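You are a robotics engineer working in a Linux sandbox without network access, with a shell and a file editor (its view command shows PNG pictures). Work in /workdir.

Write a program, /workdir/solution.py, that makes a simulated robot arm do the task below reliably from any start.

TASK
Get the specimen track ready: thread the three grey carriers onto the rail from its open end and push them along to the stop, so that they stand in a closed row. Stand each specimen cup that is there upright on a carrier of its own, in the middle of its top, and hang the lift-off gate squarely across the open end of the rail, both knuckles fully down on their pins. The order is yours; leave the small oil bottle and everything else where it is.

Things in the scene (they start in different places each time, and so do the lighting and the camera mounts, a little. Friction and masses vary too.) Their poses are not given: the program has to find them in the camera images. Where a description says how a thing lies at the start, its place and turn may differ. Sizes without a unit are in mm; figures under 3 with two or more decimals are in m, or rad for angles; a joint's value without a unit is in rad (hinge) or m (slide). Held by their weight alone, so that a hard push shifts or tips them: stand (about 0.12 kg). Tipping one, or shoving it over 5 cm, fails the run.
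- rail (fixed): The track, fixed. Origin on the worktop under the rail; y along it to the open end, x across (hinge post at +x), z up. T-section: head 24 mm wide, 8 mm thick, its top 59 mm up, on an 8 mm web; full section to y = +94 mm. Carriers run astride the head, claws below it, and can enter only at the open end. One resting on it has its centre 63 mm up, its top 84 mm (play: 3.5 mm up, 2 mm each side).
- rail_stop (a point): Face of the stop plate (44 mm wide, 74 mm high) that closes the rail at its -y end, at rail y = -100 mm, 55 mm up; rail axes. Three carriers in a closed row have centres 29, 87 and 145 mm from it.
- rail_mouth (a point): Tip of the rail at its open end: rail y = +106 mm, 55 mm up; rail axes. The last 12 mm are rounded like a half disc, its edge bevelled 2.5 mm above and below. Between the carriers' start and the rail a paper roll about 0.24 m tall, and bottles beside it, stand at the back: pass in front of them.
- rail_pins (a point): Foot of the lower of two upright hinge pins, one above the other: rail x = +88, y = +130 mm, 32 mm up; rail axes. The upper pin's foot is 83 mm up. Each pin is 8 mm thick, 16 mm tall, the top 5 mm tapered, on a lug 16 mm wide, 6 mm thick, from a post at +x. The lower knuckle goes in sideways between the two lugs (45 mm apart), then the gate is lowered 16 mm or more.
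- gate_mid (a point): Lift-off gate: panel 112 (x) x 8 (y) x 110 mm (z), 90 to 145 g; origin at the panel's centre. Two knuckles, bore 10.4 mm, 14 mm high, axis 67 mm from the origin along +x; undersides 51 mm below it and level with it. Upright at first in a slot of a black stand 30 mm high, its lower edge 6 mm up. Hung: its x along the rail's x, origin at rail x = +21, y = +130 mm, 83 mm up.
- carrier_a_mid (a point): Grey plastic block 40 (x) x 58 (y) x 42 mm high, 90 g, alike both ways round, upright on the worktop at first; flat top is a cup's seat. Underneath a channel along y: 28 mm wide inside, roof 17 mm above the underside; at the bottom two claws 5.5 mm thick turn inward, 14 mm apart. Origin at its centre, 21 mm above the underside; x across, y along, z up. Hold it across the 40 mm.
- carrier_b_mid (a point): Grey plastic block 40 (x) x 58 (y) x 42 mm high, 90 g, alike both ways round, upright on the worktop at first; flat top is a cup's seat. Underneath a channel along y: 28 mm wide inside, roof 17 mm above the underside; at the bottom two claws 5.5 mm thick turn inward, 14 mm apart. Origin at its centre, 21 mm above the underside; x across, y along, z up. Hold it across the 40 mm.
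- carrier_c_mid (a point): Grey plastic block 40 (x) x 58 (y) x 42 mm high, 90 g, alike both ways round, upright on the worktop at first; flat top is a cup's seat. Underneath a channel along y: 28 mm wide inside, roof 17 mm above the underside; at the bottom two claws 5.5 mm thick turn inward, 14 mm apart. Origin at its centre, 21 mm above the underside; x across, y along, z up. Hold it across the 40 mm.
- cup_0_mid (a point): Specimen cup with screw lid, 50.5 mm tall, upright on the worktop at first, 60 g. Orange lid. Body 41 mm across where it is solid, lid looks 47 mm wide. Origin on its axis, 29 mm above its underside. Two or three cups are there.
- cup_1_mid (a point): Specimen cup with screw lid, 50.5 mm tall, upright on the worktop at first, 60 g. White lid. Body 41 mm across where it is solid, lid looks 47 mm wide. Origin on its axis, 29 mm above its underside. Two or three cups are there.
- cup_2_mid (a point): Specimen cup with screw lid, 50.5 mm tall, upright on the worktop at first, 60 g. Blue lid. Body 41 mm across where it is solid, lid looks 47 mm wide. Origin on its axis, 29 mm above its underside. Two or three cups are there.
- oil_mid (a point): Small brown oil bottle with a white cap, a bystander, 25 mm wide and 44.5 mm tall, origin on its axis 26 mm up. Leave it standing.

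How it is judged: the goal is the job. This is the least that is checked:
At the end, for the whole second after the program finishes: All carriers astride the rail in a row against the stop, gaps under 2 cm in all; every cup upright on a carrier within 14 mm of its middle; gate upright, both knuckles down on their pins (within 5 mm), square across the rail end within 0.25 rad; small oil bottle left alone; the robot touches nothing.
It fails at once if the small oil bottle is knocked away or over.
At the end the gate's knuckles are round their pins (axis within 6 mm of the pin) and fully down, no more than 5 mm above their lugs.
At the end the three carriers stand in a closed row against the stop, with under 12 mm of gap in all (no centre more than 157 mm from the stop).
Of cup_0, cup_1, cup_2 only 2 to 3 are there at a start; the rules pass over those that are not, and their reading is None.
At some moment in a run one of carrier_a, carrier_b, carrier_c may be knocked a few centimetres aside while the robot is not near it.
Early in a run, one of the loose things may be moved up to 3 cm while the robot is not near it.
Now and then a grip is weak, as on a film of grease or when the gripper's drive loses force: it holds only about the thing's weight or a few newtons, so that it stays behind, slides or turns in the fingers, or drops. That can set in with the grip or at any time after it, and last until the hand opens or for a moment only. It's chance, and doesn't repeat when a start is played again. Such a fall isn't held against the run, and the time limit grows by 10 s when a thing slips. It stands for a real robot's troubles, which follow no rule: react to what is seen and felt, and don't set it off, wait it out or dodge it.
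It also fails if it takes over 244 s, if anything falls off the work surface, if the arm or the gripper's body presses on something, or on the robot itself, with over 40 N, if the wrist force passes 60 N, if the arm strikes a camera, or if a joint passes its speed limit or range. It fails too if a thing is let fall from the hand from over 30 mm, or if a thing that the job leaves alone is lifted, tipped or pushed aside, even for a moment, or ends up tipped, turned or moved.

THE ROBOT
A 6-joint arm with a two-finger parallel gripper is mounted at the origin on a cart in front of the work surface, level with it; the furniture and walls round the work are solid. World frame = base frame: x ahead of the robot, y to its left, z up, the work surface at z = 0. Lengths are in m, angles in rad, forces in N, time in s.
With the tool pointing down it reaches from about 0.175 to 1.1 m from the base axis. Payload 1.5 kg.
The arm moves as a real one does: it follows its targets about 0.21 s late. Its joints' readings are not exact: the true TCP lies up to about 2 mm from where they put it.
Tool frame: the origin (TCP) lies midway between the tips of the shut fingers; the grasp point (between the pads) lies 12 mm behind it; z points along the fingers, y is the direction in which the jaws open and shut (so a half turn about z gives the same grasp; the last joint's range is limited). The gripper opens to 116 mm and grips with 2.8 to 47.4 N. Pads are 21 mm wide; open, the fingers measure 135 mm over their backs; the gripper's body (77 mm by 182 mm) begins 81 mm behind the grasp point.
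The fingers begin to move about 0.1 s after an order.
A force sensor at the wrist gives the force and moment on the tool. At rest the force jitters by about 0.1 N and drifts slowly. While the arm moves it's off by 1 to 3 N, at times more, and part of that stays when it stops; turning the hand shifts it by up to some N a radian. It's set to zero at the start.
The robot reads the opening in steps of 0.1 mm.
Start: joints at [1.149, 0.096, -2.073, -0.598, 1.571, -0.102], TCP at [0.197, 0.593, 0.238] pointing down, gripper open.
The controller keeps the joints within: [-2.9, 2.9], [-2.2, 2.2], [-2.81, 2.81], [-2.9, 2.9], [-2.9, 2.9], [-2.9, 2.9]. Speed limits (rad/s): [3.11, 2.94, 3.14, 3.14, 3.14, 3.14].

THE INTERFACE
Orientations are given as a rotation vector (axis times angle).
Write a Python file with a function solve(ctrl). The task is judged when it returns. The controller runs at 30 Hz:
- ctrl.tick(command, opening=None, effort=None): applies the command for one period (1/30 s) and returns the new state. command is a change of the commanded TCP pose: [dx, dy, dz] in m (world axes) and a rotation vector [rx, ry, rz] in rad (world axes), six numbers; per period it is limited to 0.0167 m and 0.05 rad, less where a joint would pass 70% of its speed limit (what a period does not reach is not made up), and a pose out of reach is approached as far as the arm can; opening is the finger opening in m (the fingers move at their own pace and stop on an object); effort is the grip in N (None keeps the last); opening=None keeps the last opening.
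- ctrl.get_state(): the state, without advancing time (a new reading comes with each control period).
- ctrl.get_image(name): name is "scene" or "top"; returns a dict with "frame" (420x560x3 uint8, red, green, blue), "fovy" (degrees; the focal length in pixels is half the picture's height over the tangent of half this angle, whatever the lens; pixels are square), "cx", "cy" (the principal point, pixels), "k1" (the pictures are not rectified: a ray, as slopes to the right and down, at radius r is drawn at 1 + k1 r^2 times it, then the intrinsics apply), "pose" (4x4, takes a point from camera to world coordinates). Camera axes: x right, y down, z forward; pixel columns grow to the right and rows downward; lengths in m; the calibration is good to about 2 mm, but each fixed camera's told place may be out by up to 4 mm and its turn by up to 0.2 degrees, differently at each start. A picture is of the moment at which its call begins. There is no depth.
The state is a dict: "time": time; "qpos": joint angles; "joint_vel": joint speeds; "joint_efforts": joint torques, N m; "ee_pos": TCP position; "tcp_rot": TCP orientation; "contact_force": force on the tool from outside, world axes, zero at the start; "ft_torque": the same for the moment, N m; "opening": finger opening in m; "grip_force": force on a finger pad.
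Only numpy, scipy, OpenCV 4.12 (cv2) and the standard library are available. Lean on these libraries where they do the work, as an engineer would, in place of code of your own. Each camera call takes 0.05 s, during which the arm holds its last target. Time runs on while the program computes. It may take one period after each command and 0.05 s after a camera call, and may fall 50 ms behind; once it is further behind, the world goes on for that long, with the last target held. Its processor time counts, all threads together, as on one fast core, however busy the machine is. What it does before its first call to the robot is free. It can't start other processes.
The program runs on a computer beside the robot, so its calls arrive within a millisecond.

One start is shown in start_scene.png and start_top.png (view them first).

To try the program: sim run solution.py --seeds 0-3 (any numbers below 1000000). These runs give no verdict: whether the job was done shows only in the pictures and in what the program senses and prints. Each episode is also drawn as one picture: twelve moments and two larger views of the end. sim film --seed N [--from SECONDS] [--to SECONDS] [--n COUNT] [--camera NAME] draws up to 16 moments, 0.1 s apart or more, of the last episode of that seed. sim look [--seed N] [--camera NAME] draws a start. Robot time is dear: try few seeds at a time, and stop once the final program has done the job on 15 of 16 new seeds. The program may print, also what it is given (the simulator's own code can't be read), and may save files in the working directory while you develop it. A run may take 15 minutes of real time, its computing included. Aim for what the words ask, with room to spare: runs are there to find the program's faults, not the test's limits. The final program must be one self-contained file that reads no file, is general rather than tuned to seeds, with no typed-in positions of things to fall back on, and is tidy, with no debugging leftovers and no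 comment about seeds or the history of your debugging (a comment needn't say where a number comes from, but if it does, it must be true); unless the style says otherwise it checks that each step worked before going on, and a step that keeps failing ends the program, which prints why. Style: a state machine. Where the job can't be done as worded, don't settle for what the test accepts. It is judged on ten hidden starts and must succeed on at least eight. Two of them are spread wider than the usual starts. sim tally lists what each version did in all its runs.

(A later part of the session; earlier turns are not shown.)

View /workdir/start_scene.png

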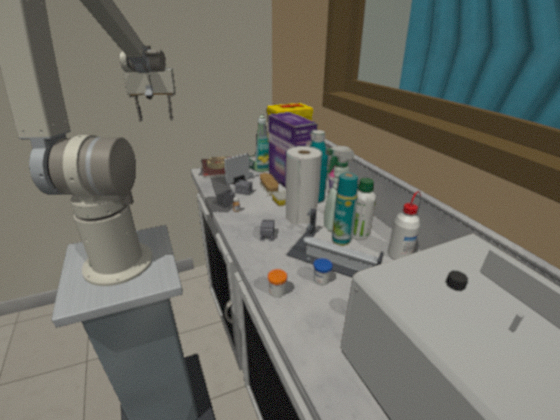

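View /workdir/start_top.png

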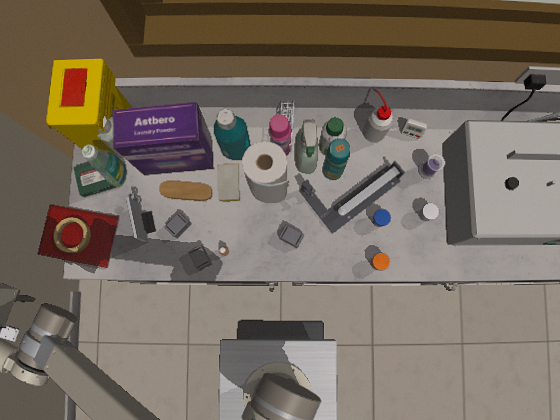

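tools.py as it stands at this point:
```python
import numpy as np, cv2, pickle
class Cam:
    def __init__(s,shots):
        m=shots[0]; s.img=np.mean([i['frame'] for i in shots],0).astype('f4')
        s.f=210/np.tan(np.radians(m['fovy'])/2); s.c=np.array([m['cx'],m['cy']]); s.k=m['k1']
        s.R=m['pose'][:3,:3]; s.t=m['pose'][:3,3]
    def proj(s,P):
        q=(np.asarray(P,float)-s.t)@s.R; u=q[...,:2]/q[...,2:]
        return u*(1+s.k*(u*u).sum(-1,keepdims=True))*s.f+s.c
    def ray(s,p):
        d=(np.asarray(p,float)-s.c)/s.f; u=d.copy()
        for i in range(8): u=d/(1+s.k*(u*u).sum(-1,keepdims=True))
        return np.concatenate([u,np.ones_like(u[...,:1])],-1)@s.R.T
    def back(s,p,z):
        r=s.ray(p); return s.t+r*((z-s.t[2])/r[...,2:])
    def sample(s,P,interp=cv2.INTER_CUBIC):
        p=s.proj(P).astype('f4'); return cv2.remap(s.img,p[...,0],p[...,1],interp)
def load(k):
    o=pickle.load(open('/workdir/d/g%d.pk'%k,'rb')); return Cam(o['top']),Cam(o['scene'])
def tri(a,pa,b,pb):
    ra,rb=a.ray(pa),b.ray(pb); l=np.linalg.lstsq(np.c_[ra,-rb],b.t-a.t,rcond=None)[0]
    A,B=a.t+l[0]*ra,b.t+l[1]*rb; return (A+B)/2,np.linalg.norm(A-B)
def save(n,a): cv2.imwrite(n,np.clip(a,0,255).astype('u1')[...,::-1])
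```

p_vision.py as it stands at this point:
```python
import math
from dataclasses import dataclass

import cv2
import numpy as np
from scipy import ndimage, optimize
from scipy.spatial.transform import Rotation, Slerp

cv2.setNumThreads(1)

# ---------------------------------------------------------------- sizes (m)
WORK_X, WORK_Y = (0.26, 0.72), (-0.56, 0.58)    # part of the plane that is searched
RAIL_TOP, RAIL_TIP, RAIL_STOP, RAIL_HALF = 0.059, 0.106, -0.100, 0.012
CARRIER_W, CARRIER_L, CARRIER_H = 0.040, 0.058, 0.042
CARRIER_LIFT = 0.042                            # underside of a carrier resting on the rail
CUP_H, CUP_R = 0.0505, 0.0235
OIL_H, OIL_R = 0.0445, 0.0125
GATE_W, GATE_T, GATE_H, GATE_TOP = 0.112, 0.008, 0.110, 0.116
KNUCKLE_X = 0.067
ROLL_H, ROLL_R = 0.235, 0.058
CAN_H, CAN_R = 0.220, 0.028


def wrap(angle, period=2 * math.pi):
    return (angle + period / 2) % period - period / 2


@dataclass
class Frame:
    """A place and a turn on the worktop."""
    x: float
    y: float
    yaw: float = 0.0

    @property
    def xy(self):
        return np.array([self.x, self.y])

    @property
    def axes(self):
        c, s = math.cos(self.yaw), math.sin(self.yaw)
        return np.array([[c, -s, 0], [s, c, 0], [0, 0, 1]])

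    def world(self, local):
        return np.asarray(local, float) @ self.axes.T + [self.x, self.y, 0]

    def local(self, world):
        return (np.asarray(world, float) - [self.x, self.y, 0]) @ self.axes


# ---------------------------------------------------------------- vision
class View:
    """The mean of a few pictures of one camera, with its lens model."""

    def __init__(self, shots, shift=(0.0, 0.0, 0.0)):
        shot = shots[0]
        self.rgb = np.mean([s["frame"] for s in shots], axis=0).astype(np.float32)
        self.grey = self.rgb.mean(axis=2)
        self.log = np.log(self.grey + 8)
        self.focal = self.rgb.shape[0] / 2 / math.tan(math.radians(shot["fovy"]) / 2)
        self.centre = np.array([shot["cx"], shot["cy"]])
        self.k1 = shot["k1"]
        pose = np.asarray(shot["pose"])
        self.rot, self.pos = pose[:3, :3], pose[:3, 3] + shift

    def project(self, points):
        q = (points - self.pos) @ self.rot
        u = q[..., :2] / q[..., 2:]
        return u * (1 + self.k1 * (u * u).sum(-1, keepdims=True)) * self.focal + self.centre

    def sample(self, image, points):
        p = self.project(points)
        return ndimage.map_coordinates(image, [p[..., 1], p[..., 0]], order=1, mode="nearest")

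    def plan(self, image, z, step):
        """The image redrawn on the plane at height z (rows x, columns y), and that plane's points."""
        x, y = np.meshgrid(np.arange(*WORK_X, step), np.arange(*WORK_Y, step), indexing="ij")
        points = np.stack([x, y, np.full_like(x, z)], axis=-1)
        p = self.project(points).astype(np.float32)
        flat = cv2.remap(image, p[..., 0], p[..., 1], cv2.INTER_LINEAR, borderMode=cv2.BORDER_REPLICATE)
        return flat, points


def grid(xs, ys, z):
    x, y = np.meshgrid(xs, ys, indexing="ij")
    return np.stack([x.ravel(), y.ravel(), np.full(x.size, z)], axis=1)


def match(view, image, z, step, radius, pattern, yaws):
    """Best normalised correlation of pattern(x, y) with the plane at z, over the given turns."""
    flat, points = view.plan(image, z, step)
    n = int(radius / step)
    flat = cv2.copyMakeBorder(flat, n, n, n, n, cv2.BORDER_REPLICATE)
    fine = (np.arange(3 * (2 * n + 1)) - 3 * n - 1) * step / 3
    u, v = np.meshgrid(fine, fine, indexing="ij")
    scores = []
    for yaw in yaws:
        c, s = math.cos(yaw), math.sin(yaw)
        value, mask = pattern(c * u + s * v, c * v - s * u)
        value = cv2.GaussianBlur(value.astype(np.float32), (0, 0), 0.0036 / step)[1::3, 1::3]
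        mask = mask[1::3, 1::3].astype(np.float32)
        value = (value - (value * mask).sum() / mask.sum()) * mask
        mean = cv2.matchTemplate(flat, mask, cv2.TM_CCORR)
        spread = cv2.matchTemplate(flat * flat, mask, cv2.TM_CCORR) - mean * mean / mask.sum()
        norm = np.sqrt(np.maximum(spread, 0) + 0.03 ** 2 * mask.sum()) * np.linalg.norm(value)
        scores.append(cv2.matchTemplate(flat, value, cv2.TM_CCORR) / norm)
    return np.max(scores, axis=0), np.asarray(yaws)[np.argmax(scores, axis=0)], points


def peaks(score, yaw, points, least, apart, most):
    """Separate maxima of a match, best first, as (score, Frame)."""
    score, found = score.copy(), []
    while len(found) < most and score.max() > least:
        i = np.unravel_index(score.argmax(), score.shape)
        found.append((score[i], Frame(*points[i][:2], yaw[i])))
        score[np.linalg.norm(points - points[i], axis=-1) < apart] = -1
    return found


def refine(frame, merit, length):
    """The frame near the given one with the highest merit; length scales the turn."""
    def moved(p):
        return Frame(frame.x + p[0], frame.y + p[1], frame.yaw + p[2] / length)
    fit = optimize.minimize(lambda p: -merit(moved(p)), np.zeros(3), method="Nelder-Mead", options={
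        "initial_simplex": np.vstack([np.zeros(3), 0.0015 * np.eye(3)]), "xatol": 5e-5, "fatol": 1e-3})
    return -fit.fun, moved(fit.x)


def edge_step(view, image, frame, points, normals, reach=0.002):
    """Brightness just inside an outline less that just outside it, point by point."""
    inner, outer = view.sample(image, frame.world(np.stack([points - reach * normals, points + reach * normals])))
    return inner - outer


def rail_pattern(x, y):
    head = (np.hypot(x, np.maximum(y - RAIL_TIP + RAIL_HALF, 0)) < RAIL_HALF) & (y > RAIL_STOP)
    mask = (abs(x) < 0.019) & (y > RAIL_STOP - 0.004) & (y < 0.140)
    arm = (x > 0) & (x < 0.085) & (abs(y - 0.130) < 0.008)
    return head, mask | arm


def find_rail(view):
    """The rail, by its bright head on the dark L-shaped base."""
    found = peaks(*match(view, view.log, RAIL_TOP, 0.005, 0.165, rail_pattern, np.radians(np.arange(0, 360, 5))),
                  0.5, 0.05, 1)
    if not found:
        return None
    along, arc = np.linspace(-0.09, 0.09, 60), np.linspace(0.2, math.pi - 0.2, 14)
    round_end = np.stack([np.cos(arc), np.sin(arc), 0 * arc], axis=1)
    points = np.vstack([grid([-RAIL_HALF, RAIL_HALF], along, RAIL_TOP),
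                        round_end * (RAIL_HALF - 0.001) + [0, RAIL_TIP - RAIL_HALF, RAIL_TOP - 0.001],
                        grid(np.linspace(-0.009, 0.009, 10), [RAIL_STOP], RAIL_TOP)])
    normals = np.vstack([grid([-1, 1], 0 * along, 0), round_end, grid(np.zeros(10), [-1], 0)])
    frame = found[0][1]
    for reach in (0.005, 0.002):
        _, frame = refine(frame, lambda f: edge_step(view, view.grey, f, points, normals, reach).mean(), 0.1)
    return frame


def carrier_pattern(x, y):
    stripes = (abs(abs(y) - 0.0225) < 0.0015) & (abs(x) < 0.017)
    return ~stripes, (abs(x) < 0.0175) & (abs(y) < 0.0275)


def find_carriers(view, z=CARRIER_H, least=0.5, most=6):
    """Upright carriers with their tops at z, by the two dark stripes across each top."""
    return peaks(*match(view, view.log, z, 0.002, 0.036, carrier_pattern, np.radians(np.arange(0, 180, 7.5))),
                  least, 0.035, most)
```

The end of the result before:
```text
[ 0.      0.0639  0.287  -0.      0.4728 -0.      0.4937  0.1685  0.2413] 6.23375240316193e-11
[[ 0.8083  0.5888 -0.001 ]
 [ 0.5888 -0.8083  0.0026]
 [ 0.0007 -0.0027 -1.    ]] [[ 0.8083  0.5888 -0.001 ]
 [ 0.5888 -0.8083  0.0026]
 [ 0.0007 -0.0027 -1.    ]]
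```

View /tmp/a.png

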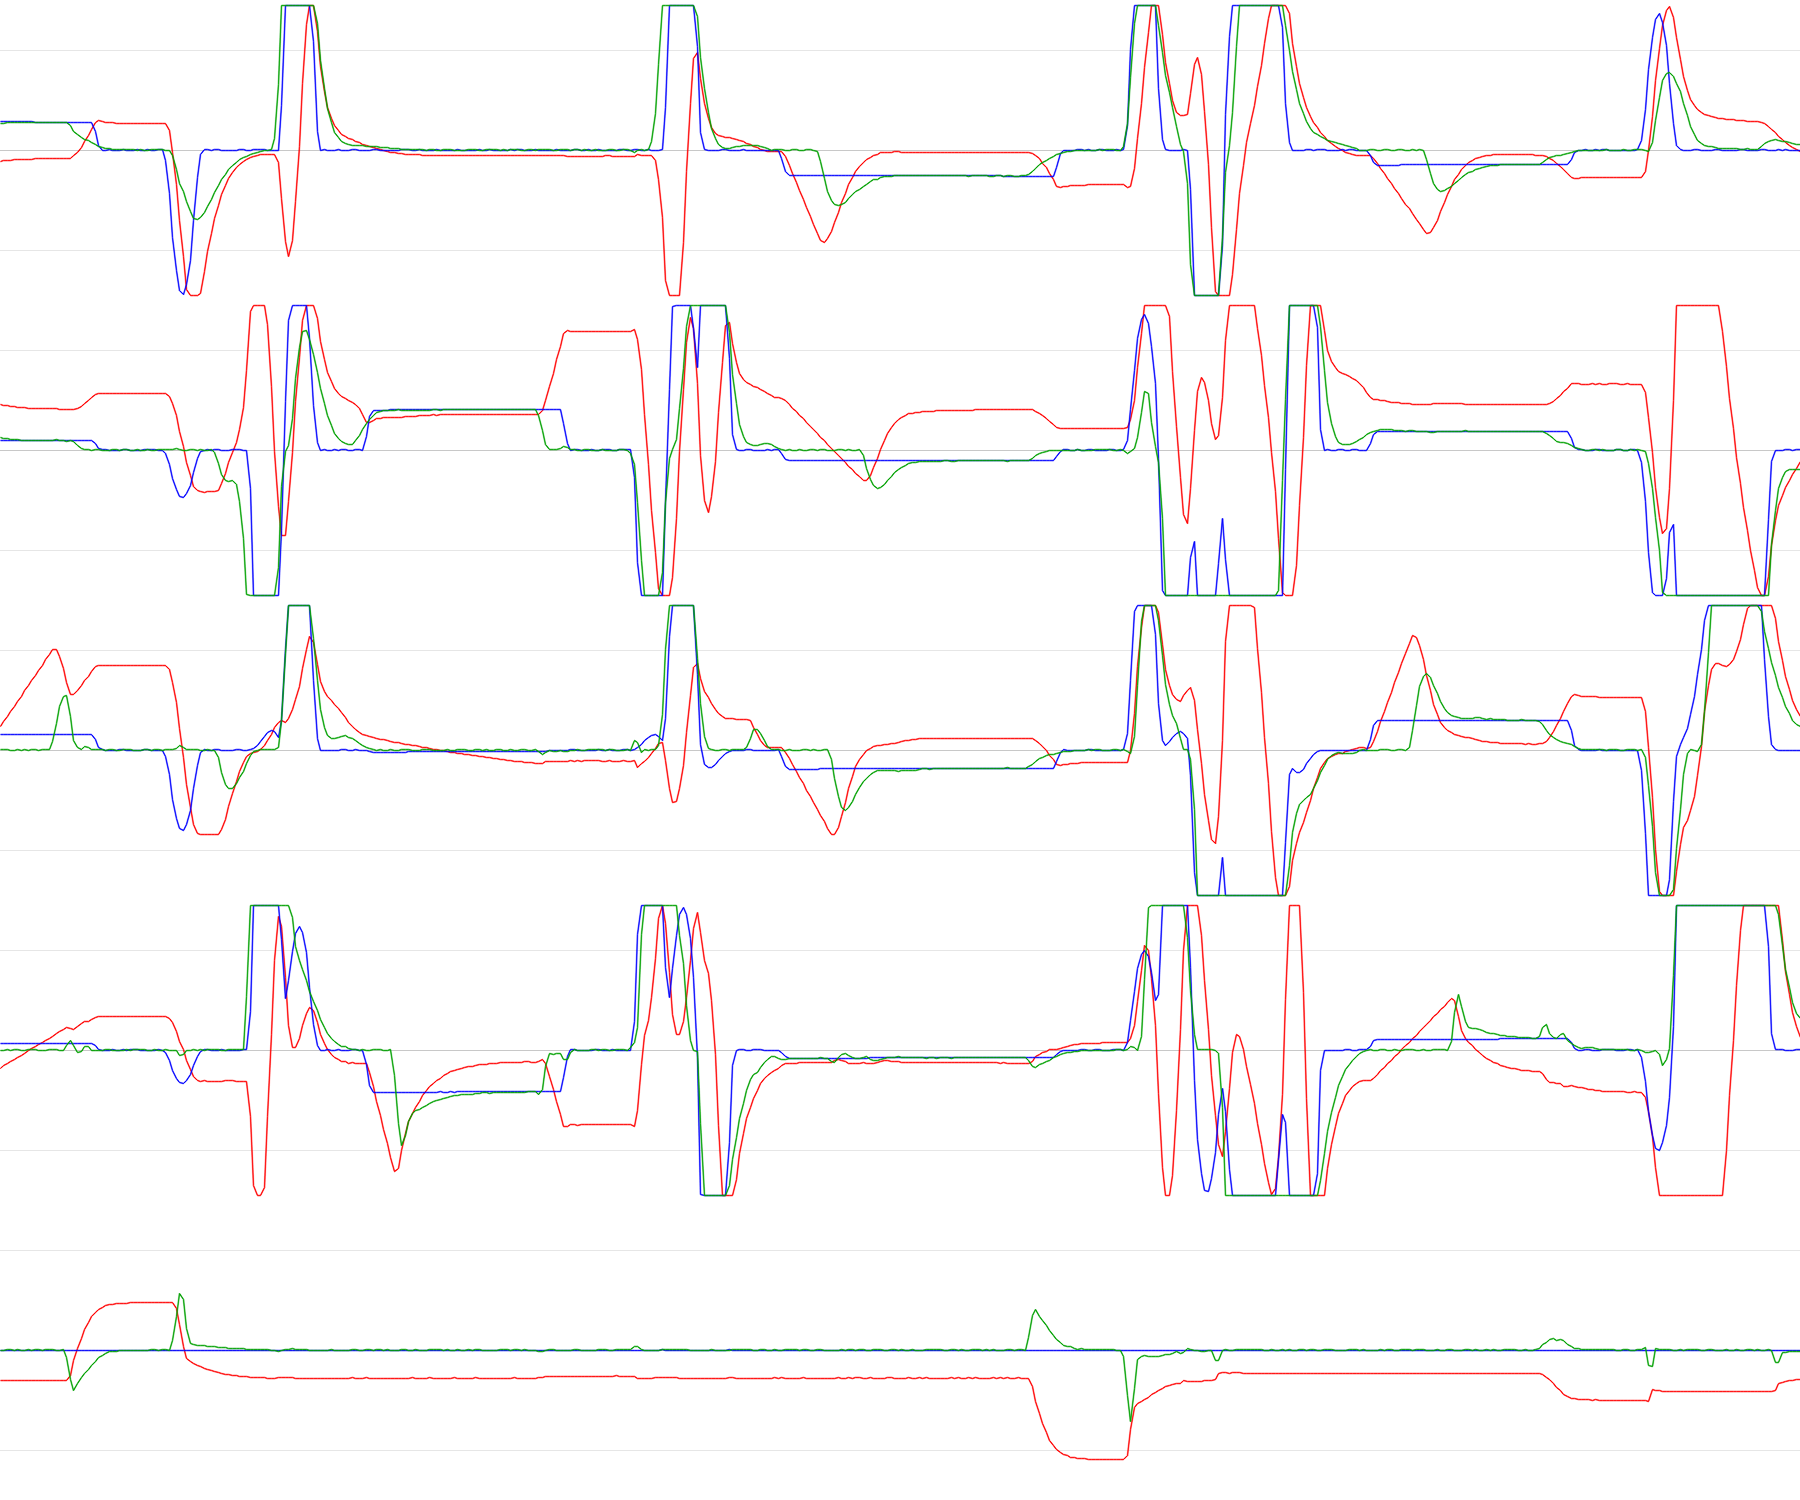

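```bash
cd /workdir; python3 - <<'E'
s=open('p_vision.py').read()
s=s[:s.index('def carrier_pattern')]
s+='''def carrier_pattern(x, y):
    stripes = (abs(abs(y) - STRIPE_Y) < 0.0015) & (abs(x) < 0.017)
    return ~stripes, (abs(x) < 0.016) & (abs(y) < 0.0275)


def find_carriers(view, z=CARRIER_H):
    """Upright carriers with their tops at z, by the two dark stripes across each grey top."""
    across = np.linspace(-0.014, 0.014, 9)
    stripes = np.stack([grid([-STRIPE_Y, STRIPE_Y], across, z)[:, [1, 0, 2]] + [0, dy, 0]
                        for dy in (-0.0035, 0, 0.0035)])
    seat = grid(np.linspace(-0.012, 0.012, 6), np.linspace(-0.015, 0.015, 7), z)
    sides = grid([-0.019, 0.019], np.linspace(-0.017, 0.017, 10), z)
    outward = grid([-1, 1], np.zeros(10), 0)

    def depth(frame):
        before, middle, after = view.sample(view.log, frame.world(stripes))
        return ((before + after) / 2 - middle).reshape(2, -1)

    def merit(frame):
        steps = edge_step(view, view.log, frame, sides, outward).reshape(2, -1).mean(axis=1)
        return 100 * (depth(frame).mean() + 0.25 * np.minimum(abs(steps), 0.5).sum())

    found = []
    yaws = np.radians(np.arange(0, 180, 7.5))
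    for _, frame in peaks(*match(view, view.log, z, 0.002, 0.036, carrier_pattern, yaws), 0.6, 0.03, 9):
        _, frame = refine(frame, merit, 0.025)
        colours = view.colours(frame.world(seat))
        plain = colours.mean(axis=1).std() < 0.15 * colours.mean()
        grey = np.ptp(colours.mean(axis=0)) < 0.25 * colours.mean()
        contrast = depth(frame).mean(axis=1).min()
        if plain and grey and contrast > 0.2 and all(math.dist(frame.xy, f.xy) > 0.035 for f in found):
            frame.dbg=(contrast, colours.mean(axis=1).std()/colours.mean(), np.ptp(colours.mean(axis=0))/colours.mean())
            found.append(frame)
    return found


def lid_colour(rgb):
    r, g, b = rgb
    if r > 1.25 * g and g > 1.6 * b:
        return "orange"
    if b > 1.25 * g and g > 1.2 * r:
        return "blue"
    return "white" if np.ptp(rgb) < 0.2 * rgb.mean() and rgb.mean() > 80 else None


def find_cups(view, z=CUP_H):
    """Upright cups with their lids at z, as {colour: Frame}: plain discs with an edge all round."""
    step = 0.002
    flat, points = view.plan(np.log(view.rgb + 8), z, step)
    disc = cv2.getStructuringElement(cv2.MORPH_ELLIPSE, (19, 19)).astype(np.float32)
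    mean = cv2.filter2D(flat, -1, disc / disc.sum())
    rough = np.sqrt(np.maximum(cv2.filter2D(flat * flat, -1, disc / disc.sum()) - mean * mean, 0).mean(axis=2))
    turns = np.arange(24) * math.pi / 12
    spokes = np.stack([np.cos(turns), np.sin(turns), 0 * turns], axis=1)
    rim = np.zeros_like(rough)
    for shift in np.rint(spokes[:, :2] * (CUP_R + 0.0025) / step).astype(int):
        gap = cv2.absdiff(np.roll(flat, -shift, axis=(0, 1)), mean)
        rim += np.minimum(cv2.transform(gap, np.ones((1, 3))) / 0.2, 1) / len(spokes)
    edge = spokes * CUP_R + [0, 0, z]

    def merit(frame):
        frame = Frame(frame.x, frame.y)
        gap = view.colours(frame.world(edge - 0.002 * spokes)) - view.colours(frame.world(edge + 0.002 * spokes))
        return np.sqrt(abs(gap).sum(axis=1)).mean()

    found = {}
    for score, frame in peaks(rim - 8 * rough, np.zeros_like(rim), points, 0.4, 0.03, 8):
        colour = lid_colour(np.median(view.colours(frame.world(0.012 * spokes + [0, 0, z])), axis=0))
        DBG.append((colour,round(float(score),2),np.round(frame.xy,2).tolist()))
        if colour and colour not in found:
            found[colour] = Frame(*refine(frame, merit, 1.0)[1].xy)
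    return found


def find_gate(view, z=GATE_TOP):
    """The upright gate with its top edge at z: a bright strip over the darker face turned to the camera."""
    def pattern(x, y):
        face = (abs(x) < GATE_W / 2) & (y > GATE_T / 2)
        return ~face, (abs(x) < GATE_W / 2 + 0.012) & (y > -GATE_T / 2) & (y < 0.018)

    along = np.linspace(-0.05, 0.05, 40)
    rim = grid(along, [GATE_T / 2], z)
    back = grid(along, [-GATE_T / 2], z)
    down = np.linspace(0.004, 0.05, 12)
    ends = np.array([[side * GATE_W / 2, GATE_T / 2, z - d] for side in (-1, 1) for d in down])

    def steps(frame):
        return (np.median(edge_step(view, view.log, frame, rim, np.array([0, 1, 0]))),
                np.median(edge_step(view, view.log, frame, back, np.array([0, -1, 0]))),
                -edge_step(view, view.log, frame, ends, np.sign(ends) * [1, 0, 0]).mean())

    def merit(frame):
        return 100 * (edge_step(view, view.log, frame, rim, np.array([0, 1, 0])).mean() + steps(frame)[2])

    best = None
    yaws = np.radians(np.arange(0, 360, 6))
    for score, frame in peaks(*match(view, view.log, z, 0.003, 0.072, pattern, yaws), 0.5, 0.03, 25):
        if frame.local(view.pos)[1] < 0.1:
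            continue
        stand = view.sample(view.grey, frame.world(grid(np.linspace(-0.018, 0.018, 7), [0.008, 0.016], 0.02)))
        face = view.sample(view.grey, frame.world(grid(along, [GATE_T / 2], z - 0.04)))
        ratio = np.median(stand) / np.median(face)
        DBG.append((round(float(score),2),round(float(ratio),2),round(float(face.std()/face.mean()),2),np.round(frame.xy,2).tolist()))
        if ratio < 0.6 and face.std() < 0.25 * face.mean() and best is None:
            best = refine(frame, merit, 0.05)[1]
    if best is None:
        return None
    turns = np.arange(16) * math.pi / 8
    ring = np.stack([np.cos(turns), np.sin(turns), 0 * turns], axis=1)

    def knuckle(side):
        centres = grid(side * KNUCKLE_X + np.linspace(-0.003, 0.003, 5), np.linspace(-0.003, 0.003, 5), z - 0.041)
        wall, bore = (view.sample(view.log, best.world(centres[:, None] + r * ring)) for r in (0.0072, 0.0035))
        return np.median(wall - bore, axis=1).max()

    DBG.append(('kn',knuckle(1),knuckle(-1)))
    return Frame(best.x, best.y, wrap(best.yaw + (0 if knuckle(1) > knuckle(-1) else math.pi)))


def blobs(mask, points):
    """The points of each connected patch of a mask."""
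    mask = cv2.morphologyEx(mask.astype(np.uint8), cv2.MORPH_CLOSE, np.ones((3, 3)))
    outlines, _ = cv2.findContours(mask, cv2.RETR_EXTERNAL, cv2.CHAIN_APPROX_NONE)
    return [points[o[:, 0, 1], o[:, 0, 0], :2].astype(np.float32) for o in outlines if len(o) > 12]


def find_oil(view):
    """The oil bottle: a small brown ring round a white cap."""
    flat, points = view.plan(view.rgb, 0.025, 0.0015)
    r, g, b = np.moveaxis(flat, 2, 0)
    found = []
    for blob in blobs((r > 1.15 * g) & (g > 1.2 * b), points):
        centre, radius = cv2.minEnclosingCircle(blob)
        if 0.009 < radius < 0.018:
            cap = view.colours(Frame(*centre).world(grid([-0.002, 0.002], [-0.002, 0.002], OIL_H))).mean(axis=0)
            found.append((cap.min() / cap.max() - abs(radius - OIL_R) / 0.02, Frame(*centre)))
    DBG.append([(round(float(s),2),np.round(f.xy,2).tolist()) for s,f in found])
    return max(found, key=lambda f: f[0])[1] if found else None


@dataclass
class Prism:
    """An obstacle: a box with rounded upright edges, standing on the worktop."""
    frame: Frame
    half_x: float
    half_y: float
    radius: float
    top: float


def find_clutter(view):
    """The tall things near the work (paper roll, spray can, machine) and the low coloured ones."""
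    found = []

    def roll_pattern(x, y):
        return np.hypot(x, y) > 0.019, np.hypot(x, y) < 0.048

    for _, frame in peaks(*match(view, view.log, ROLL_H, 0.002, 0.05, roll_pattern, [0.0]), 0.85, 0.1, 1):
        found.append(Prism(frame, 0, 0, ROLL_R, ROLL_H))

    flat, points = view.plan(view.rgb, 0.0, 0.002)
    r, g, b = np.moveaxis(flat, 2, 0)
    foot = view.pos[:2]
    for blob in blobs((g > 1.35 * r + 5) & (b > 1.25 * r + 5) & (b < 1.3 * g), points):
        if cv2.contourArea(blob) > 0.001:
            away = blob.mean(axis=0) - foot
            away /= np.linalg.norm(away)
            reach = (blob - foot) @ away
            base = blob[reach < reach.min() + CAN_R]
            side = (base - foot) @ [-away[1], away[0]]
            centre = foot + away * (reach.min() + CAN_R) + np.array([-away[1], away[0]]) * (side.max() + side.min()) / 2
            found.append(Prism(Frame(*centre), 0, 0, CAN_R, CAN_H))

    for blob in blobs(np.ptp(flat, axis=2) > 0.3 * flat.max(axis=2) + 5, points):
        centre, size, angle = cv2.minAreaRect(blob)
        if 0.065 < max(size) < 0.25 and min(size) > 0.03:
            found.append(Prism(Frame(*centre, math.radians(angle)), size[0] / 2, size[1] / 2, 0, LOW_CLUTTER_H))

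    flat, points = view.plan(view.log, MACHINE_H, 0.002)
    rise = np.median(flat[:, :-3] - flat[:, 3:], axis=0)
    edge = rise.argmax()
    if rise[edge] > 0.25:
        found.append(Prism(Frame(np.mean(WORK_X), points[0, edge + 3, 1] - 0.2), 0.3, 0.205, 0, MACHINE_H))
    return found
DBG=[]
'''
s=s.replace('''    def plan(self''','''    def colours(self, points):
        return np.stack([self.sample(self.rgb[..., c], points) for c in range(3)], axis=-1)

    def plan(self''')
s=s.replace("CUP_H, CUP_R =","STRIPE_Y = 0.0220                               # dark stripes on a carrier's top\nCUP_H, CUP_R =").replace("CAN_H, CAN_R = 0.220, 0.028","CAN_H, CAN_R = 0.220, 0.028\nMACHINE_H, LOW_CLUTTER_H = 0.205, 0.045")
open('p_vision.py','w').write(s)
E
cat > t2.py <<'E'
from p_vision import *
import pickle,time,sys,glob
from tools import save
ims=[]
def draw(v,im,f,hx,hy,r,z,c):
    a=np.linspace(0,2*np.pi,41)+.01;P=np.c_[np.sign(np.cos(a))*hx+r*np.cos(a),np.sign(np.sin(a))*hy+r*np.sin(a),0*a+z]
    cv2.polylines(im,[(((v.project(f.world(P))-[50,110])*2+.5)*16).astype('i4')],True,c,1,cv2.LINE_AA,4)
for k in sys.argv[1:]:
    if k=='s':
        o=pickle.load(open('d/g0.pk','rb'));o['top']=[dict(o['top'][0],frame=cv2.imread('start_top.png')[...,::-1])]
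    else: o=pickle.load(open('d/g%s.pk'%k,'rb'))
    v=View(o['top'][:2]);T=[time.time()];print('---',k)
    im=cv2.resize(v.rgb[110:300,50:490],None,fx=2,fy=2,interpolation=cv2.INTER_CUBIC).clip(0,255).astype('u1')
    r=find_rail(v);draw(v,im,r,.012,.1,0,.059,(255,0,0));T.append(time.time())
    cs=find_carriers(v);T.append(time.time());print('car',[np.round(c.dbg,2).tolist() for c in cs])
    for c in cs: draw(v,im,c,.02,.029,0,.042,(255,0,0))
    DBG.clear();cu=find_cups(v);T.append(time.time());print('cup',DBG)
    for c in cu.values(): draw(v,im,c,0,0,CUP_R,CUP_H,(0,255,0))
    DBG.clear();g=find_gate(v);T.append(time.time());print('gate',g and round(g.yaw,2),[d for d in DBG if d[0]=='kn' or d[1]<.8])
    if g: draw(v,im,g,.056,.004,0,.116,(255,0,0));draw(v,im,Frame(*g.world([.067,0,0])[:2]),0,0,.009,.075,(0,255,0))
    DBG.clear();oi=find_oil(v);T.append(time.time());print('oil',DBG)
    if oi: draw(v,im,oi,0,0,OIL_R,.025,(0,255,255))
    cl=find_clutter(v);T.append(time.time());print('cl',[(np.round(p.frame.xy,3).tolist(),p.top) for p in cl if p.top>.1],np.round(np.diff(T),2))
    for p in cl: draw(v,im,p.frame,p.half_x,p.half_y,p.radius,0,(255,0,255) if p.top>.1 else (255,255,0))
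    cv2.putText(im,k,(5,30),0,1,(0,0,255),2);ims.append(im)
while len(ims)%8: ims.append(0*im)
for j in range(0,len(ims),8): save('/tmp/v%d.png'%(j//8),np.vstack([np.hstack(ims[i:i+2]) for i in range(j,j+8,2)]))
E
python3 t2.py s $(seq 0 13)
```

View /tmp/v0.png

```text
--- s
car [[0.3199999928474426, 0.009999999776482582, 0.03999999910593033], [0.3400000035762787, 0.009999999776482582, 0.03999999910593033], [0.30000001192092896, 0.019999999552965164, 0.05000000074505806]]
cup [('white', 0.9, [0.48, -0.41]), ('white', 0.85, [0.63, -0.38]), ('white', 0.82, [0.72, -0.56]), (None, 0.8, [0.71, 0.57]), ('white', 0.79, [0.65, 0.58]), ('white', 0.78, [0.26, -0.26]), ('blue', 0.78, [0.46, -0.27]), ('white', 0.76, [0.43, -0.56])]
gate None []
oil [[(0.48, [0.67, -0.17]), (0.59, [0.61, 0.46]), (0.14, [0.5, 0.57]), (0.95, [0.38, 0.16])]]
cl [([0.578, 0.038], 0.235), ([0.672, 0.126], 0.22), ([0.637, 0.491], 0.22), ([0.628, -0.155], 0.22), ([0.49, -0.668], 0.205)] [0.16 0.23 0.08 0.16 0.02 0.05]
--- 0
car [[0.6499999761581421, 0.009999999776482582, 0.03999999910593033], [0.8199999928474426, 0.009999999776482582, 0.03999999910593033], [0.5400000214576721, 0.009999999776482582, 0.03999999910593033]]
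cup [('white', 0.96, [0.41, -0.2]), (None, 0.87, [0.71, -0.26]), ('blue', 0.78, [0.49, -0.31]), ('white', 0.77, [0.7, -0.56]), ('white', 0.76, [0.46, 0.04]), ('white', 0.75, [0.71, 0.07]), ('white', 0.74, [0.36, 0.23]), ('white', 0.74, [0.46, 0.28])]
gate -0.07 [(0.9, 0.22, 0.01, [0.44, 0.4]), ('kn', np.float32(0.27369952), np.float32(0.37161875))]
oil [[(0.35, [0.68, -0.17]), (0.7, [0.63, 0.13]), (0.64, [0.53, 0.15]), (0.79, [0.36, 0.15])]]
cl [([0.582, 0.036], 0.235), ([0.679, 0.124], 0.22), ([0.639, -0.156], 0.22), ([0.635, 0.49], 0.22), ([0.49, -0.664], 0.205)] [0.15 0.22 0.08 0.16 0.02 0.04]
--- 1
car [[0.7099999785423279, 0.009999999776482582, 0.009999999776482582], [0.6600000262260437, 0.009999999776482582, 0.009999999776482582], [0.6000000238418579, 0.009999999776482582, 0.009999999776482582], [0.36000001430511475, 0.019999999552965164, 0.05999999865889549]]
cup [(None, 0.83, [0.71, 0.56]), ('white', 0.82, [0.47, 0.29]), ('white', 0.78, [0.71, 0.06]), (None, 0.78, [0.72, 0.13]), ('white', 0.77, [0.41, 0.18]), ('white', 0.76, [0.36, 0.34]), ('white', 0.74, [0.72, -0.29]), ('white', 0.73, [0.34, 0.58])]
gate 0.18 [(0.89, 0.12, 0.01, [0.44, 0.41]), ('kn', np.float32(0.030596495), np.float32(0.36444354))]
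oil [[(0.33, [0.69, -0.18]), (0.59, [0.54, 0.14]), (-0.0, [0.46, 0.48]), (0.02, [0.45, 0.57]), (0.04, [0.42, 0.57]), (0.91, [0.34, 0.25])]]
cl [([0.588, 0.032], 0.235), ([0.685, 0.121], 0.22), ([0.644, -0.161], 0.22), ([0.641, 0.485], 0.22), ([0.49, -0.67], 0.205)] [0.15 0.22 0.08 0.17 0.02 0.05]
--- 2
car [[0.4699999988079071, 0.009999999776482582, 0.05000000074505806], [0.5199999809265137, 0.019999999552965164, 0.05000000074505806], [0.41999998688697815, 0.019999999552965164, 0.05999999865889549], [0.46000000834465027, 0.05000000074505806, 0.10000000149011612], [0.3499999940395355, 0.019999999552965164, 0.09000000357627869]]
cup [('white', 0.88, [0.41, -0.19]), ('white', 0.81, [0.72, -0.32]), (None, 0.81, [0.71, 0.57]), ('white', 0.79, [0.7, -0.56]), ('white', 0.78, [0.72, 0.06]), ('white', 0.76, [0.34, 0.57]), ('white', 0.75, [0.26, -0.47]), ('white', 0.75, [0.49, -0.02])]
gate -0.35 [(0.93, 0.16, 0.01, [0.46, 0.4]), ('kn', np.float32(0.0340724), np.float32(0.40990686))]
oil [[(0.36, [0.69, -0.17]), (0.83, [0.64, 0.13]), (0.0, [0.62, 0.46]), (0.68, [0.54, 0.15]), (0.92, [0.39, 0.15])]]
cl [([0.588, 0.032], 0.235), ([0.686, 0.126], 0.22), ([0.647, -0.159], 0.22), ([0.641, 0.487], 0.22), ([0.49, 0.322], 0.205)] [0.15 0.22 0.08 0.17 0.02 0.05]
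--- 3
car [[0.6200000047683716, 0.009999999776482582, 0.05000000074505806], [0.7900000214576721, 0.019999999552965164, 0.05000000074505806], [0.9399999976158142, 0.019999999552965164, 0.05000000074505806], [0.2800000011920929, 0.029999999329447746, 0.05999999865889549], [0.3100000023841858, 0.019999999552965164, 0.05000000074505806]]
cup [('white', 0.84, [0.72, -0.27]), (None, 0.77, [0.72, 0.13]), ('white', 0.76, [0.71, 0.05]), ('white', 0.76, [0.42, -0.37]), ('white', 0.76, [0.66, 0.58]), ('white', 0.74, [0.33, 0.57]), (None, 0.71, [0.71, 0.43]), ('white', 0.7, [0.26, -0.47])]
gate -0.27 [(0.89, 0.45, 0.02, [0.36, 0.39]), ('kn', np.float32(0.009891987), np.float32(0.2940147))]
oil [[(0.42, [0.68, -0.18]), (0.08, [0.61, 0.45]), (-0.07, [0.43, 0.49]), (0.01, [0.37, 0.54]), (-0.13, [0.37, 0.49]), (0.93, [0.34, 0.12])]]
cl [([0.584, 0.03], 0.235), ([0.683, 0.116], 0.22), ([0.643, -0.163], 0.22), ([0.636, 0.482], 0.22), ([0.49, -0.672], 0.205)] [0.16 0.23 0.08 0.17 0.02 0.05]
--- 4
car [[0.5899999737739563, 0.009999999776482582, 0.03999999910593033], [0.75, 0.019999999552965164, 0.05000000074505806], [0.46000000834465027, 0.009999999776482582, 0.03999999910593033], [0.44999998807907104, 0.019999999552965164, 0.05999999865889549]]
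cup [('white', 0.93, [0.41, -0.28]), (None, 0.85, [0.71, -0.27]), ('white', 0.74, [0.33, 0.55]), ('white', 0.74, [0.41, 0.27]), ('white', 0.74, [0.26, -0.46]), ('white', 0.74, [0.38, 0.18]), ('white', 0.73, [0.47, 0.1]), ('white', 0.72, [0.28, -0.56])]
gate -0.25 [(0.92, 0.26, 0.02, [0.45, 0.39]), ('kn', np.float32(0.011285067), np.float32(0.40157056))]
oil [[(0.36, [0.68, -0.17]), (0.96, [0.4, 0.1])]]
cl [([0.58, 0.032], 0.235), ([0.677, 0.121], 0.22), ([0.637, -0.16], 0.22), ([0.634, 0.485], 0.22), ([0.574, 0.509], 0.22), ([0.49, -0.666], 0.205)] [0.15 0.21 0.08 0.17 0.02 0.05]
--- 5
car [[0.6100000143051147, 0.019999999552965164, 0.07999999821186066], [0.6000000238418579, 0.019999999552965164, 0.07000000029802322], [0.4399999976158142, 0.009999999776482582, 0.07999999821186066], [0.20999999344348907, 0.05999999865889549, 0.10999999940395355], [0.28999999165534973, 0.05999999865889549, 0.05000000074505806], [0.23000000417232513, 0.09000000357627869, 0.07999999821186066]]
cup [('white', 0.97, [0.44, -0.35]), ('white', 0.79, [0.65, 0.57]), ('orange', 0.77, [0.7, 0.56]), ('white', 0.77, [0.43, 0.27]), ('white', 0.76, [0.41, 0.15]), (None, 0.76, [0.72, 0.13]), ('white', 0.74, [0.28, -0.27]), ('white', 0.73, [0.71, 0.06])]
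gate -0.36 [(0.92, 0.34, 0.02, [0.4, 0.4]), ('kn', np.float32(0.0013411045), np.float32(0.37573123))]
oil [[(0.48, [0.68, -0.17]), (0.53, [0.61, -0.14]), (0.71, [0.53, 0.14]), (0.92, [0.35, 0.1])]]
cl [([0.584, 0.032], 0.235), ([0.682, 0.123], 0.22), ([0.642, -0.16], 0.22), ([0.638, 0.483], 0.22), ([0.49, -0.668], 0.205)] [0.15 0.21 0.09 0.17 0.02 0.05]
--- 6
car [[0.44999998807907104, 0.019999999552965164, 0.05999999865889549], [0.36000001430511475, 0.009999999776482582, 0.05000000074505806], [0.3100000023841858, 0.009999999776482582, 0.05000000074505806], [0.20999999344348907, 0.14000000059604645, 0.05000000074505806]]
cup [('blue', 0.87, [0.42, -0.29]), ('white', 0.86, [0.35, -0.38]), (None, 0.83, [0.72, -0.27]), ('white', 0.81, [0.71, 0.06]), ('white', 0.8, [0.46, 0.15]), ('white', 0.8, [0.44, 0.22]), (None, 0.79, [0.64, 0.04]), (None, 0.78, [0.71, 0.56])]
gate None [(0.91, 0.64, 0.02, [0.47, 0.4])]
oil [[(0.56, [0.69, -0.17]), (0.49, [0.61, 0.45]), (0.95, [0.36, 0.12])]]
cl [([0.586, 0.032], 0.235), ([0.693, 0.118], 0.22), ([0.675, -0.169], 0.22), ([0.639, 0.487], 0.22), ([0.49, -0.67], 0.205)] [0.15 0.21 0.08 0.16 0.02 0.05]
--- 7
car [[0.75, 0.009999999776482582, 0.019999999552965164], [0.8600000143051147, 0.009999999776482582, 0.019999999552965164], [0.6899999976158142, 0.009999999776482582, 0.019999999552965164], [0.3100000023841858, 0.03999999910593033, 0.05999999865889549], [0.23000000417232513, 0.09000000357627869, 0.05999999865889549]]
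cup [('white', 0.97, [0.41, -0.35]), ('white', 0.78, [0.47, 0.1]), ('white', 0.77, [0.46, -0.03]), ('white', 0.75, [0.33, 0.57]), (None, 0.74, [0.72, 0.44]), (None, 0.73, [0.72, 0.13]), ('white', 0.71, [0.71, -0.21]), ('white', 0.71, [0.71, 0.06])]
gate 0.26 [(0.91, 0.41, 0.02, [0.4, 0.32]), ('kn', np.float32(0.007760763), np.float32(0.25063848))]
oil [[(0.4, [0.68, -0.18]), (0.68, [0.53, 0.13]), (0.05, [0.49, 0.53]), (-0.07, [0.48, 0.51]), (0.05, [0.44, 0.47]), (0.01, [0.41, 0.47]), (0.97, [0.34, 0.22])]]
cl [([0.586, 0.032], 0.235), ([0.686, 0.12], 0.22), ([0.644, -0.16], 0.22), ([0.637, 0.485], 0.22), ([0.575, 0.543], 0.22), ([0.49, -0.668], 0.205)] [0.16 0.21 0.09 0.17 0.02 0.05]
--- 8
car [[0.6299999952316284, 0.019999999552965164, 0.07000000029802322], [0.8399999737739563, 0.019999999552965164, 0.07999999821186066], [0.6399999856948853, 0.019999999552965164, 0.07999999821186066], [0.2199999988079071, 0.029999999329447746, 0.07000000029802322], [0.5, 0.019999999552965164, 0.12999999523162842]]
cup [('white', 0.97, [0.37, -0.43]), (None, 0.86, [0.72, -0.26]), ('white', 0.84, [0.65, 0.57]), (None, 0.78, [0.72, 0.13]), ('orange', 0.78, [0.7, 0.56]), ('white', 0.77, [0.46, -0.03]), ('white', 0.75, [0.27, -0.56]), ('blue', 0.74, [0.45, -0.42])]
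gate -0.11 [(0.96, 0.25, 0.01, [0.45, 0.38]), ('kn', np.float32(0.009411812), np.float32(0.31525564))]
oil [[(0.44, [0.69, -0.18]), (0.65, [0.61, 0.56]), (0.54, [0.61, -0.15]), (0.88, [0.38, 0.16])]]
cl [([0.584, 0.03], 0.235), ([0.683, 0.12], 0.22), ([0.642, -0.162], 0.22), ([0.639, 0.483], 0.22), ([0.49, -0.67], 0.205)] [0.15 0.21 0.1  0.17 0.02 0.05]
--- 9
car [[0.5400000214576721, 0.009999999776482582, 0.05000000074505806], [0.550000011920929, 0.009999999776482582, 0.05000000074505806], [0.5400000214576721, 0.009999999776482582, 0.05000000074505806]]
cup [('white', 0.97, [0.4, -0.4]), ('white', 0.83, [0.48, 0.04]), (None, 0.82, [0.71, 0.56]), ('white', 0.78, [0.44, 0.15]), ('white', 0.73, [0.26, -0.47]), ('white', 0.71, [0.28, -0.56]), ('white', 0.71, [0.72, -0.21]), ('white', 0.71, [0.34, 0.56])]
gate 0.33 [(0.9, 0.4, 0.01, [0.42, 0.4]), ('kn', np.float32(0.01098609), np.float32(0.3746841))]
oil [[(0.43, [0.69, -0.17]), (0.49, [0.61, -0.14]), (0.91, [0.39, 0.21])]]
cl [([0.59, 0.032], 0.235), ([0.688, 0.124], 0.22), ([0.649, -0.159], 0.22), ([0.644, 0.487], 0.22), ([0.49, -0.668], 0.205)] [0.15 0.22 0.08 0.17 0.02 0.05]
--- 10
car [[0.5, 0.009999999776482582, 0.07000000029802322], [0.4399999976158142, 0.019999999552965164, 0.07000000029802322], [0.33000001311302185, 0.009999999776482582, 0.07000000029802322]]
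cup [('white', 0.81, [0.4, -0.43]), ('white', 0.81, [0.44, 0.18]), ('white', 0.8, [0.45, 0.27]), (None, 0.8, [0.7, 0.56]), ('white', 0.78, [0.65, 0.57]), ('white', 0.78, [0.71, 0.06]), ('blue', 0.75, [0.39, -0.32]), (None, 0.74, [0.72, 0.13])]
gate 0.27 [(0.85, 0.47, 0.07, [0.44, 0.38]), ('kn', np.float32(0.005063057), np.float32(0.19782948))]
oil [[(0.31, [0.68, -0.17]), (0.02, [0.42, 0.57]), (0.89, [0.34, 0.1])]]
cl [([0.584, 0.032], 0.235), ([0.684, 0.12], 0.22), ([0.643, -0.159], 0.22), ([0.64, 0.487], 0.22), ([0.49, -0.666], 0.205)] [0.15 0.21 0.08 0.18 0.02 0.05]
--- 11
car [[0.550000011920929, 0.009999999776482582, 0.05000000074505806], [0.49000000953674316, 0.009999999776482582, 0.05000000074505806], [0.44999998807907104, 0.009999999776482582, 0.05000000074505806], [0.49000000953674316, 0.07999999821186066, 0.07000000029802322]]
cup [('white', 0.9, [0.38, -0.3]), ('white', 0.87, [0.34, -0.32]), ('white', 0.84, [0.36, -0.39]), ('white', 0.83, [0.7, -0.21]), (None, 0.8, [0.71, -0.27]), ('white', 0.78, [0.71, 0.06]), ('white', 0.77, [0.27, -0.54]), (None, 0.75, [0.7, 0.56])]
gate -0.29 [(0.95, 0.19, 0.01, [0.39, 0.35]), ('kn', np.float32(0.011787891), np.float32(0.54681706))]
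oil [[(0.47, [0.68, -0.17]), (0.36, [0.6, -0.15]), (0.57, [0.53, 0.14]), (0.08, [0.49, 0.57]), (-0.03, [0.47, 0.5]), (-0.09, [0.47, 0.46]), (-0.04, [0.47, 0.47]), (-0.03, [0.43, 0.47]), (-0.16, [0.43, 0.5]), (0.07, [0.37, 0.5]), (0.9, [0.37, 0.23])]]
cl [([0.578, 0.03], 0.235), ([0.677, 0.122], 0.22), ([0.637, -0.161], 0.22), ([0.632, 0.483], 0.22), ([0.49, -0.67], 0.205)] [0.15 0.22 0.08 0.16 0.02 0.05]
--- 12
car [[0.8299999833106995, 0.019999999552965164, 0.029999999329447746], [0.5600000023841858, 0.009999999776482582, 0.029999999329447746], [0.6700000166893005, 0.009999999776482582, 0.029999999329447746], [0.2199999988079071, 0.019999999552965164, 0.03999999910593033], [0.28999999165534973, 0.05000000074505806, 0.05000000074505806]]
cup [('white', 0.97, [0.48, -0.42]), (None, 0.84, [0.72, -0.26]), (None, 0.79, [0.71, 0.56]), (None, 0.79, [0.72, 0.15]), ('white', 0.78, [0.46, 0.28]), ('white', 0.77, [0.46, 0.02]), ('white', 0.74, [0.26, -0.47]), ('white', 0.73, [0.71, -0.56])]
gate -0.31 [(0.94, 0.24, 0.01, [0.45, 0.39]), ('kn', np.float32(0.028852463), np.float32(0.34562707))]
oil [[(0.42, [0.68, -0.17]), (0.22, [0.62, 0.46]), (-0.14, [0.47, 0.47]), (0.95, [0.36, 0.3])]]
cl [([0.584, 0.034], 0.235), ([0.684, 0.123], 0.22), ([0.643, -0.158], 0.22), ([0.64, 0.488], 0.22), ([0.582, 0.514], 0.22), ([0.49, -0.666], 0.205)] [0.15 0.2  0.08 0.17 0.02 0.05]
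--- 13
car [[0.5, 0.019999999552965164, 0.029999999329447746], [0.3199999928474426, 0.009999999776482582, 0.029999999329447746], [0.4699999988079071, 0.009999999776482582, 0.029999999329447746]]
cup [(None, 0.8, [0.71, 0.56]), ('white', 0.79, [0.4, -0.38]), ('white', 0.79, [0.71, 0.06]), ('white', 0.79, [0.47, 0.26]), ('blue', 0.78, [0.42, -0.28]), (None, 0.77, [0.63, 0.04]), ('white', 0.76, [0.44, 0.04]), ('white', 0.76, [0.65, 0.58])]
gate -0.39 [(0.85, 0.44, 0.01, [0.44, 0.41]), ('kn', np.float32(0.01455307), np.float32(0.2560563))]
oil [[(0.47, [0.69, -0.17]), (0.94, [0.35, 0.11])]]
cl [([0.586, 0.032], 0.235), ([0.689, 0.119], 0.22), ([0.647, -0.161], 0.22), ([0.641, 0.488], 0.22), ([0.49, -0.67], 0.205)] [0.15 0.21 0.08 0.17 0.02 0.05]
```

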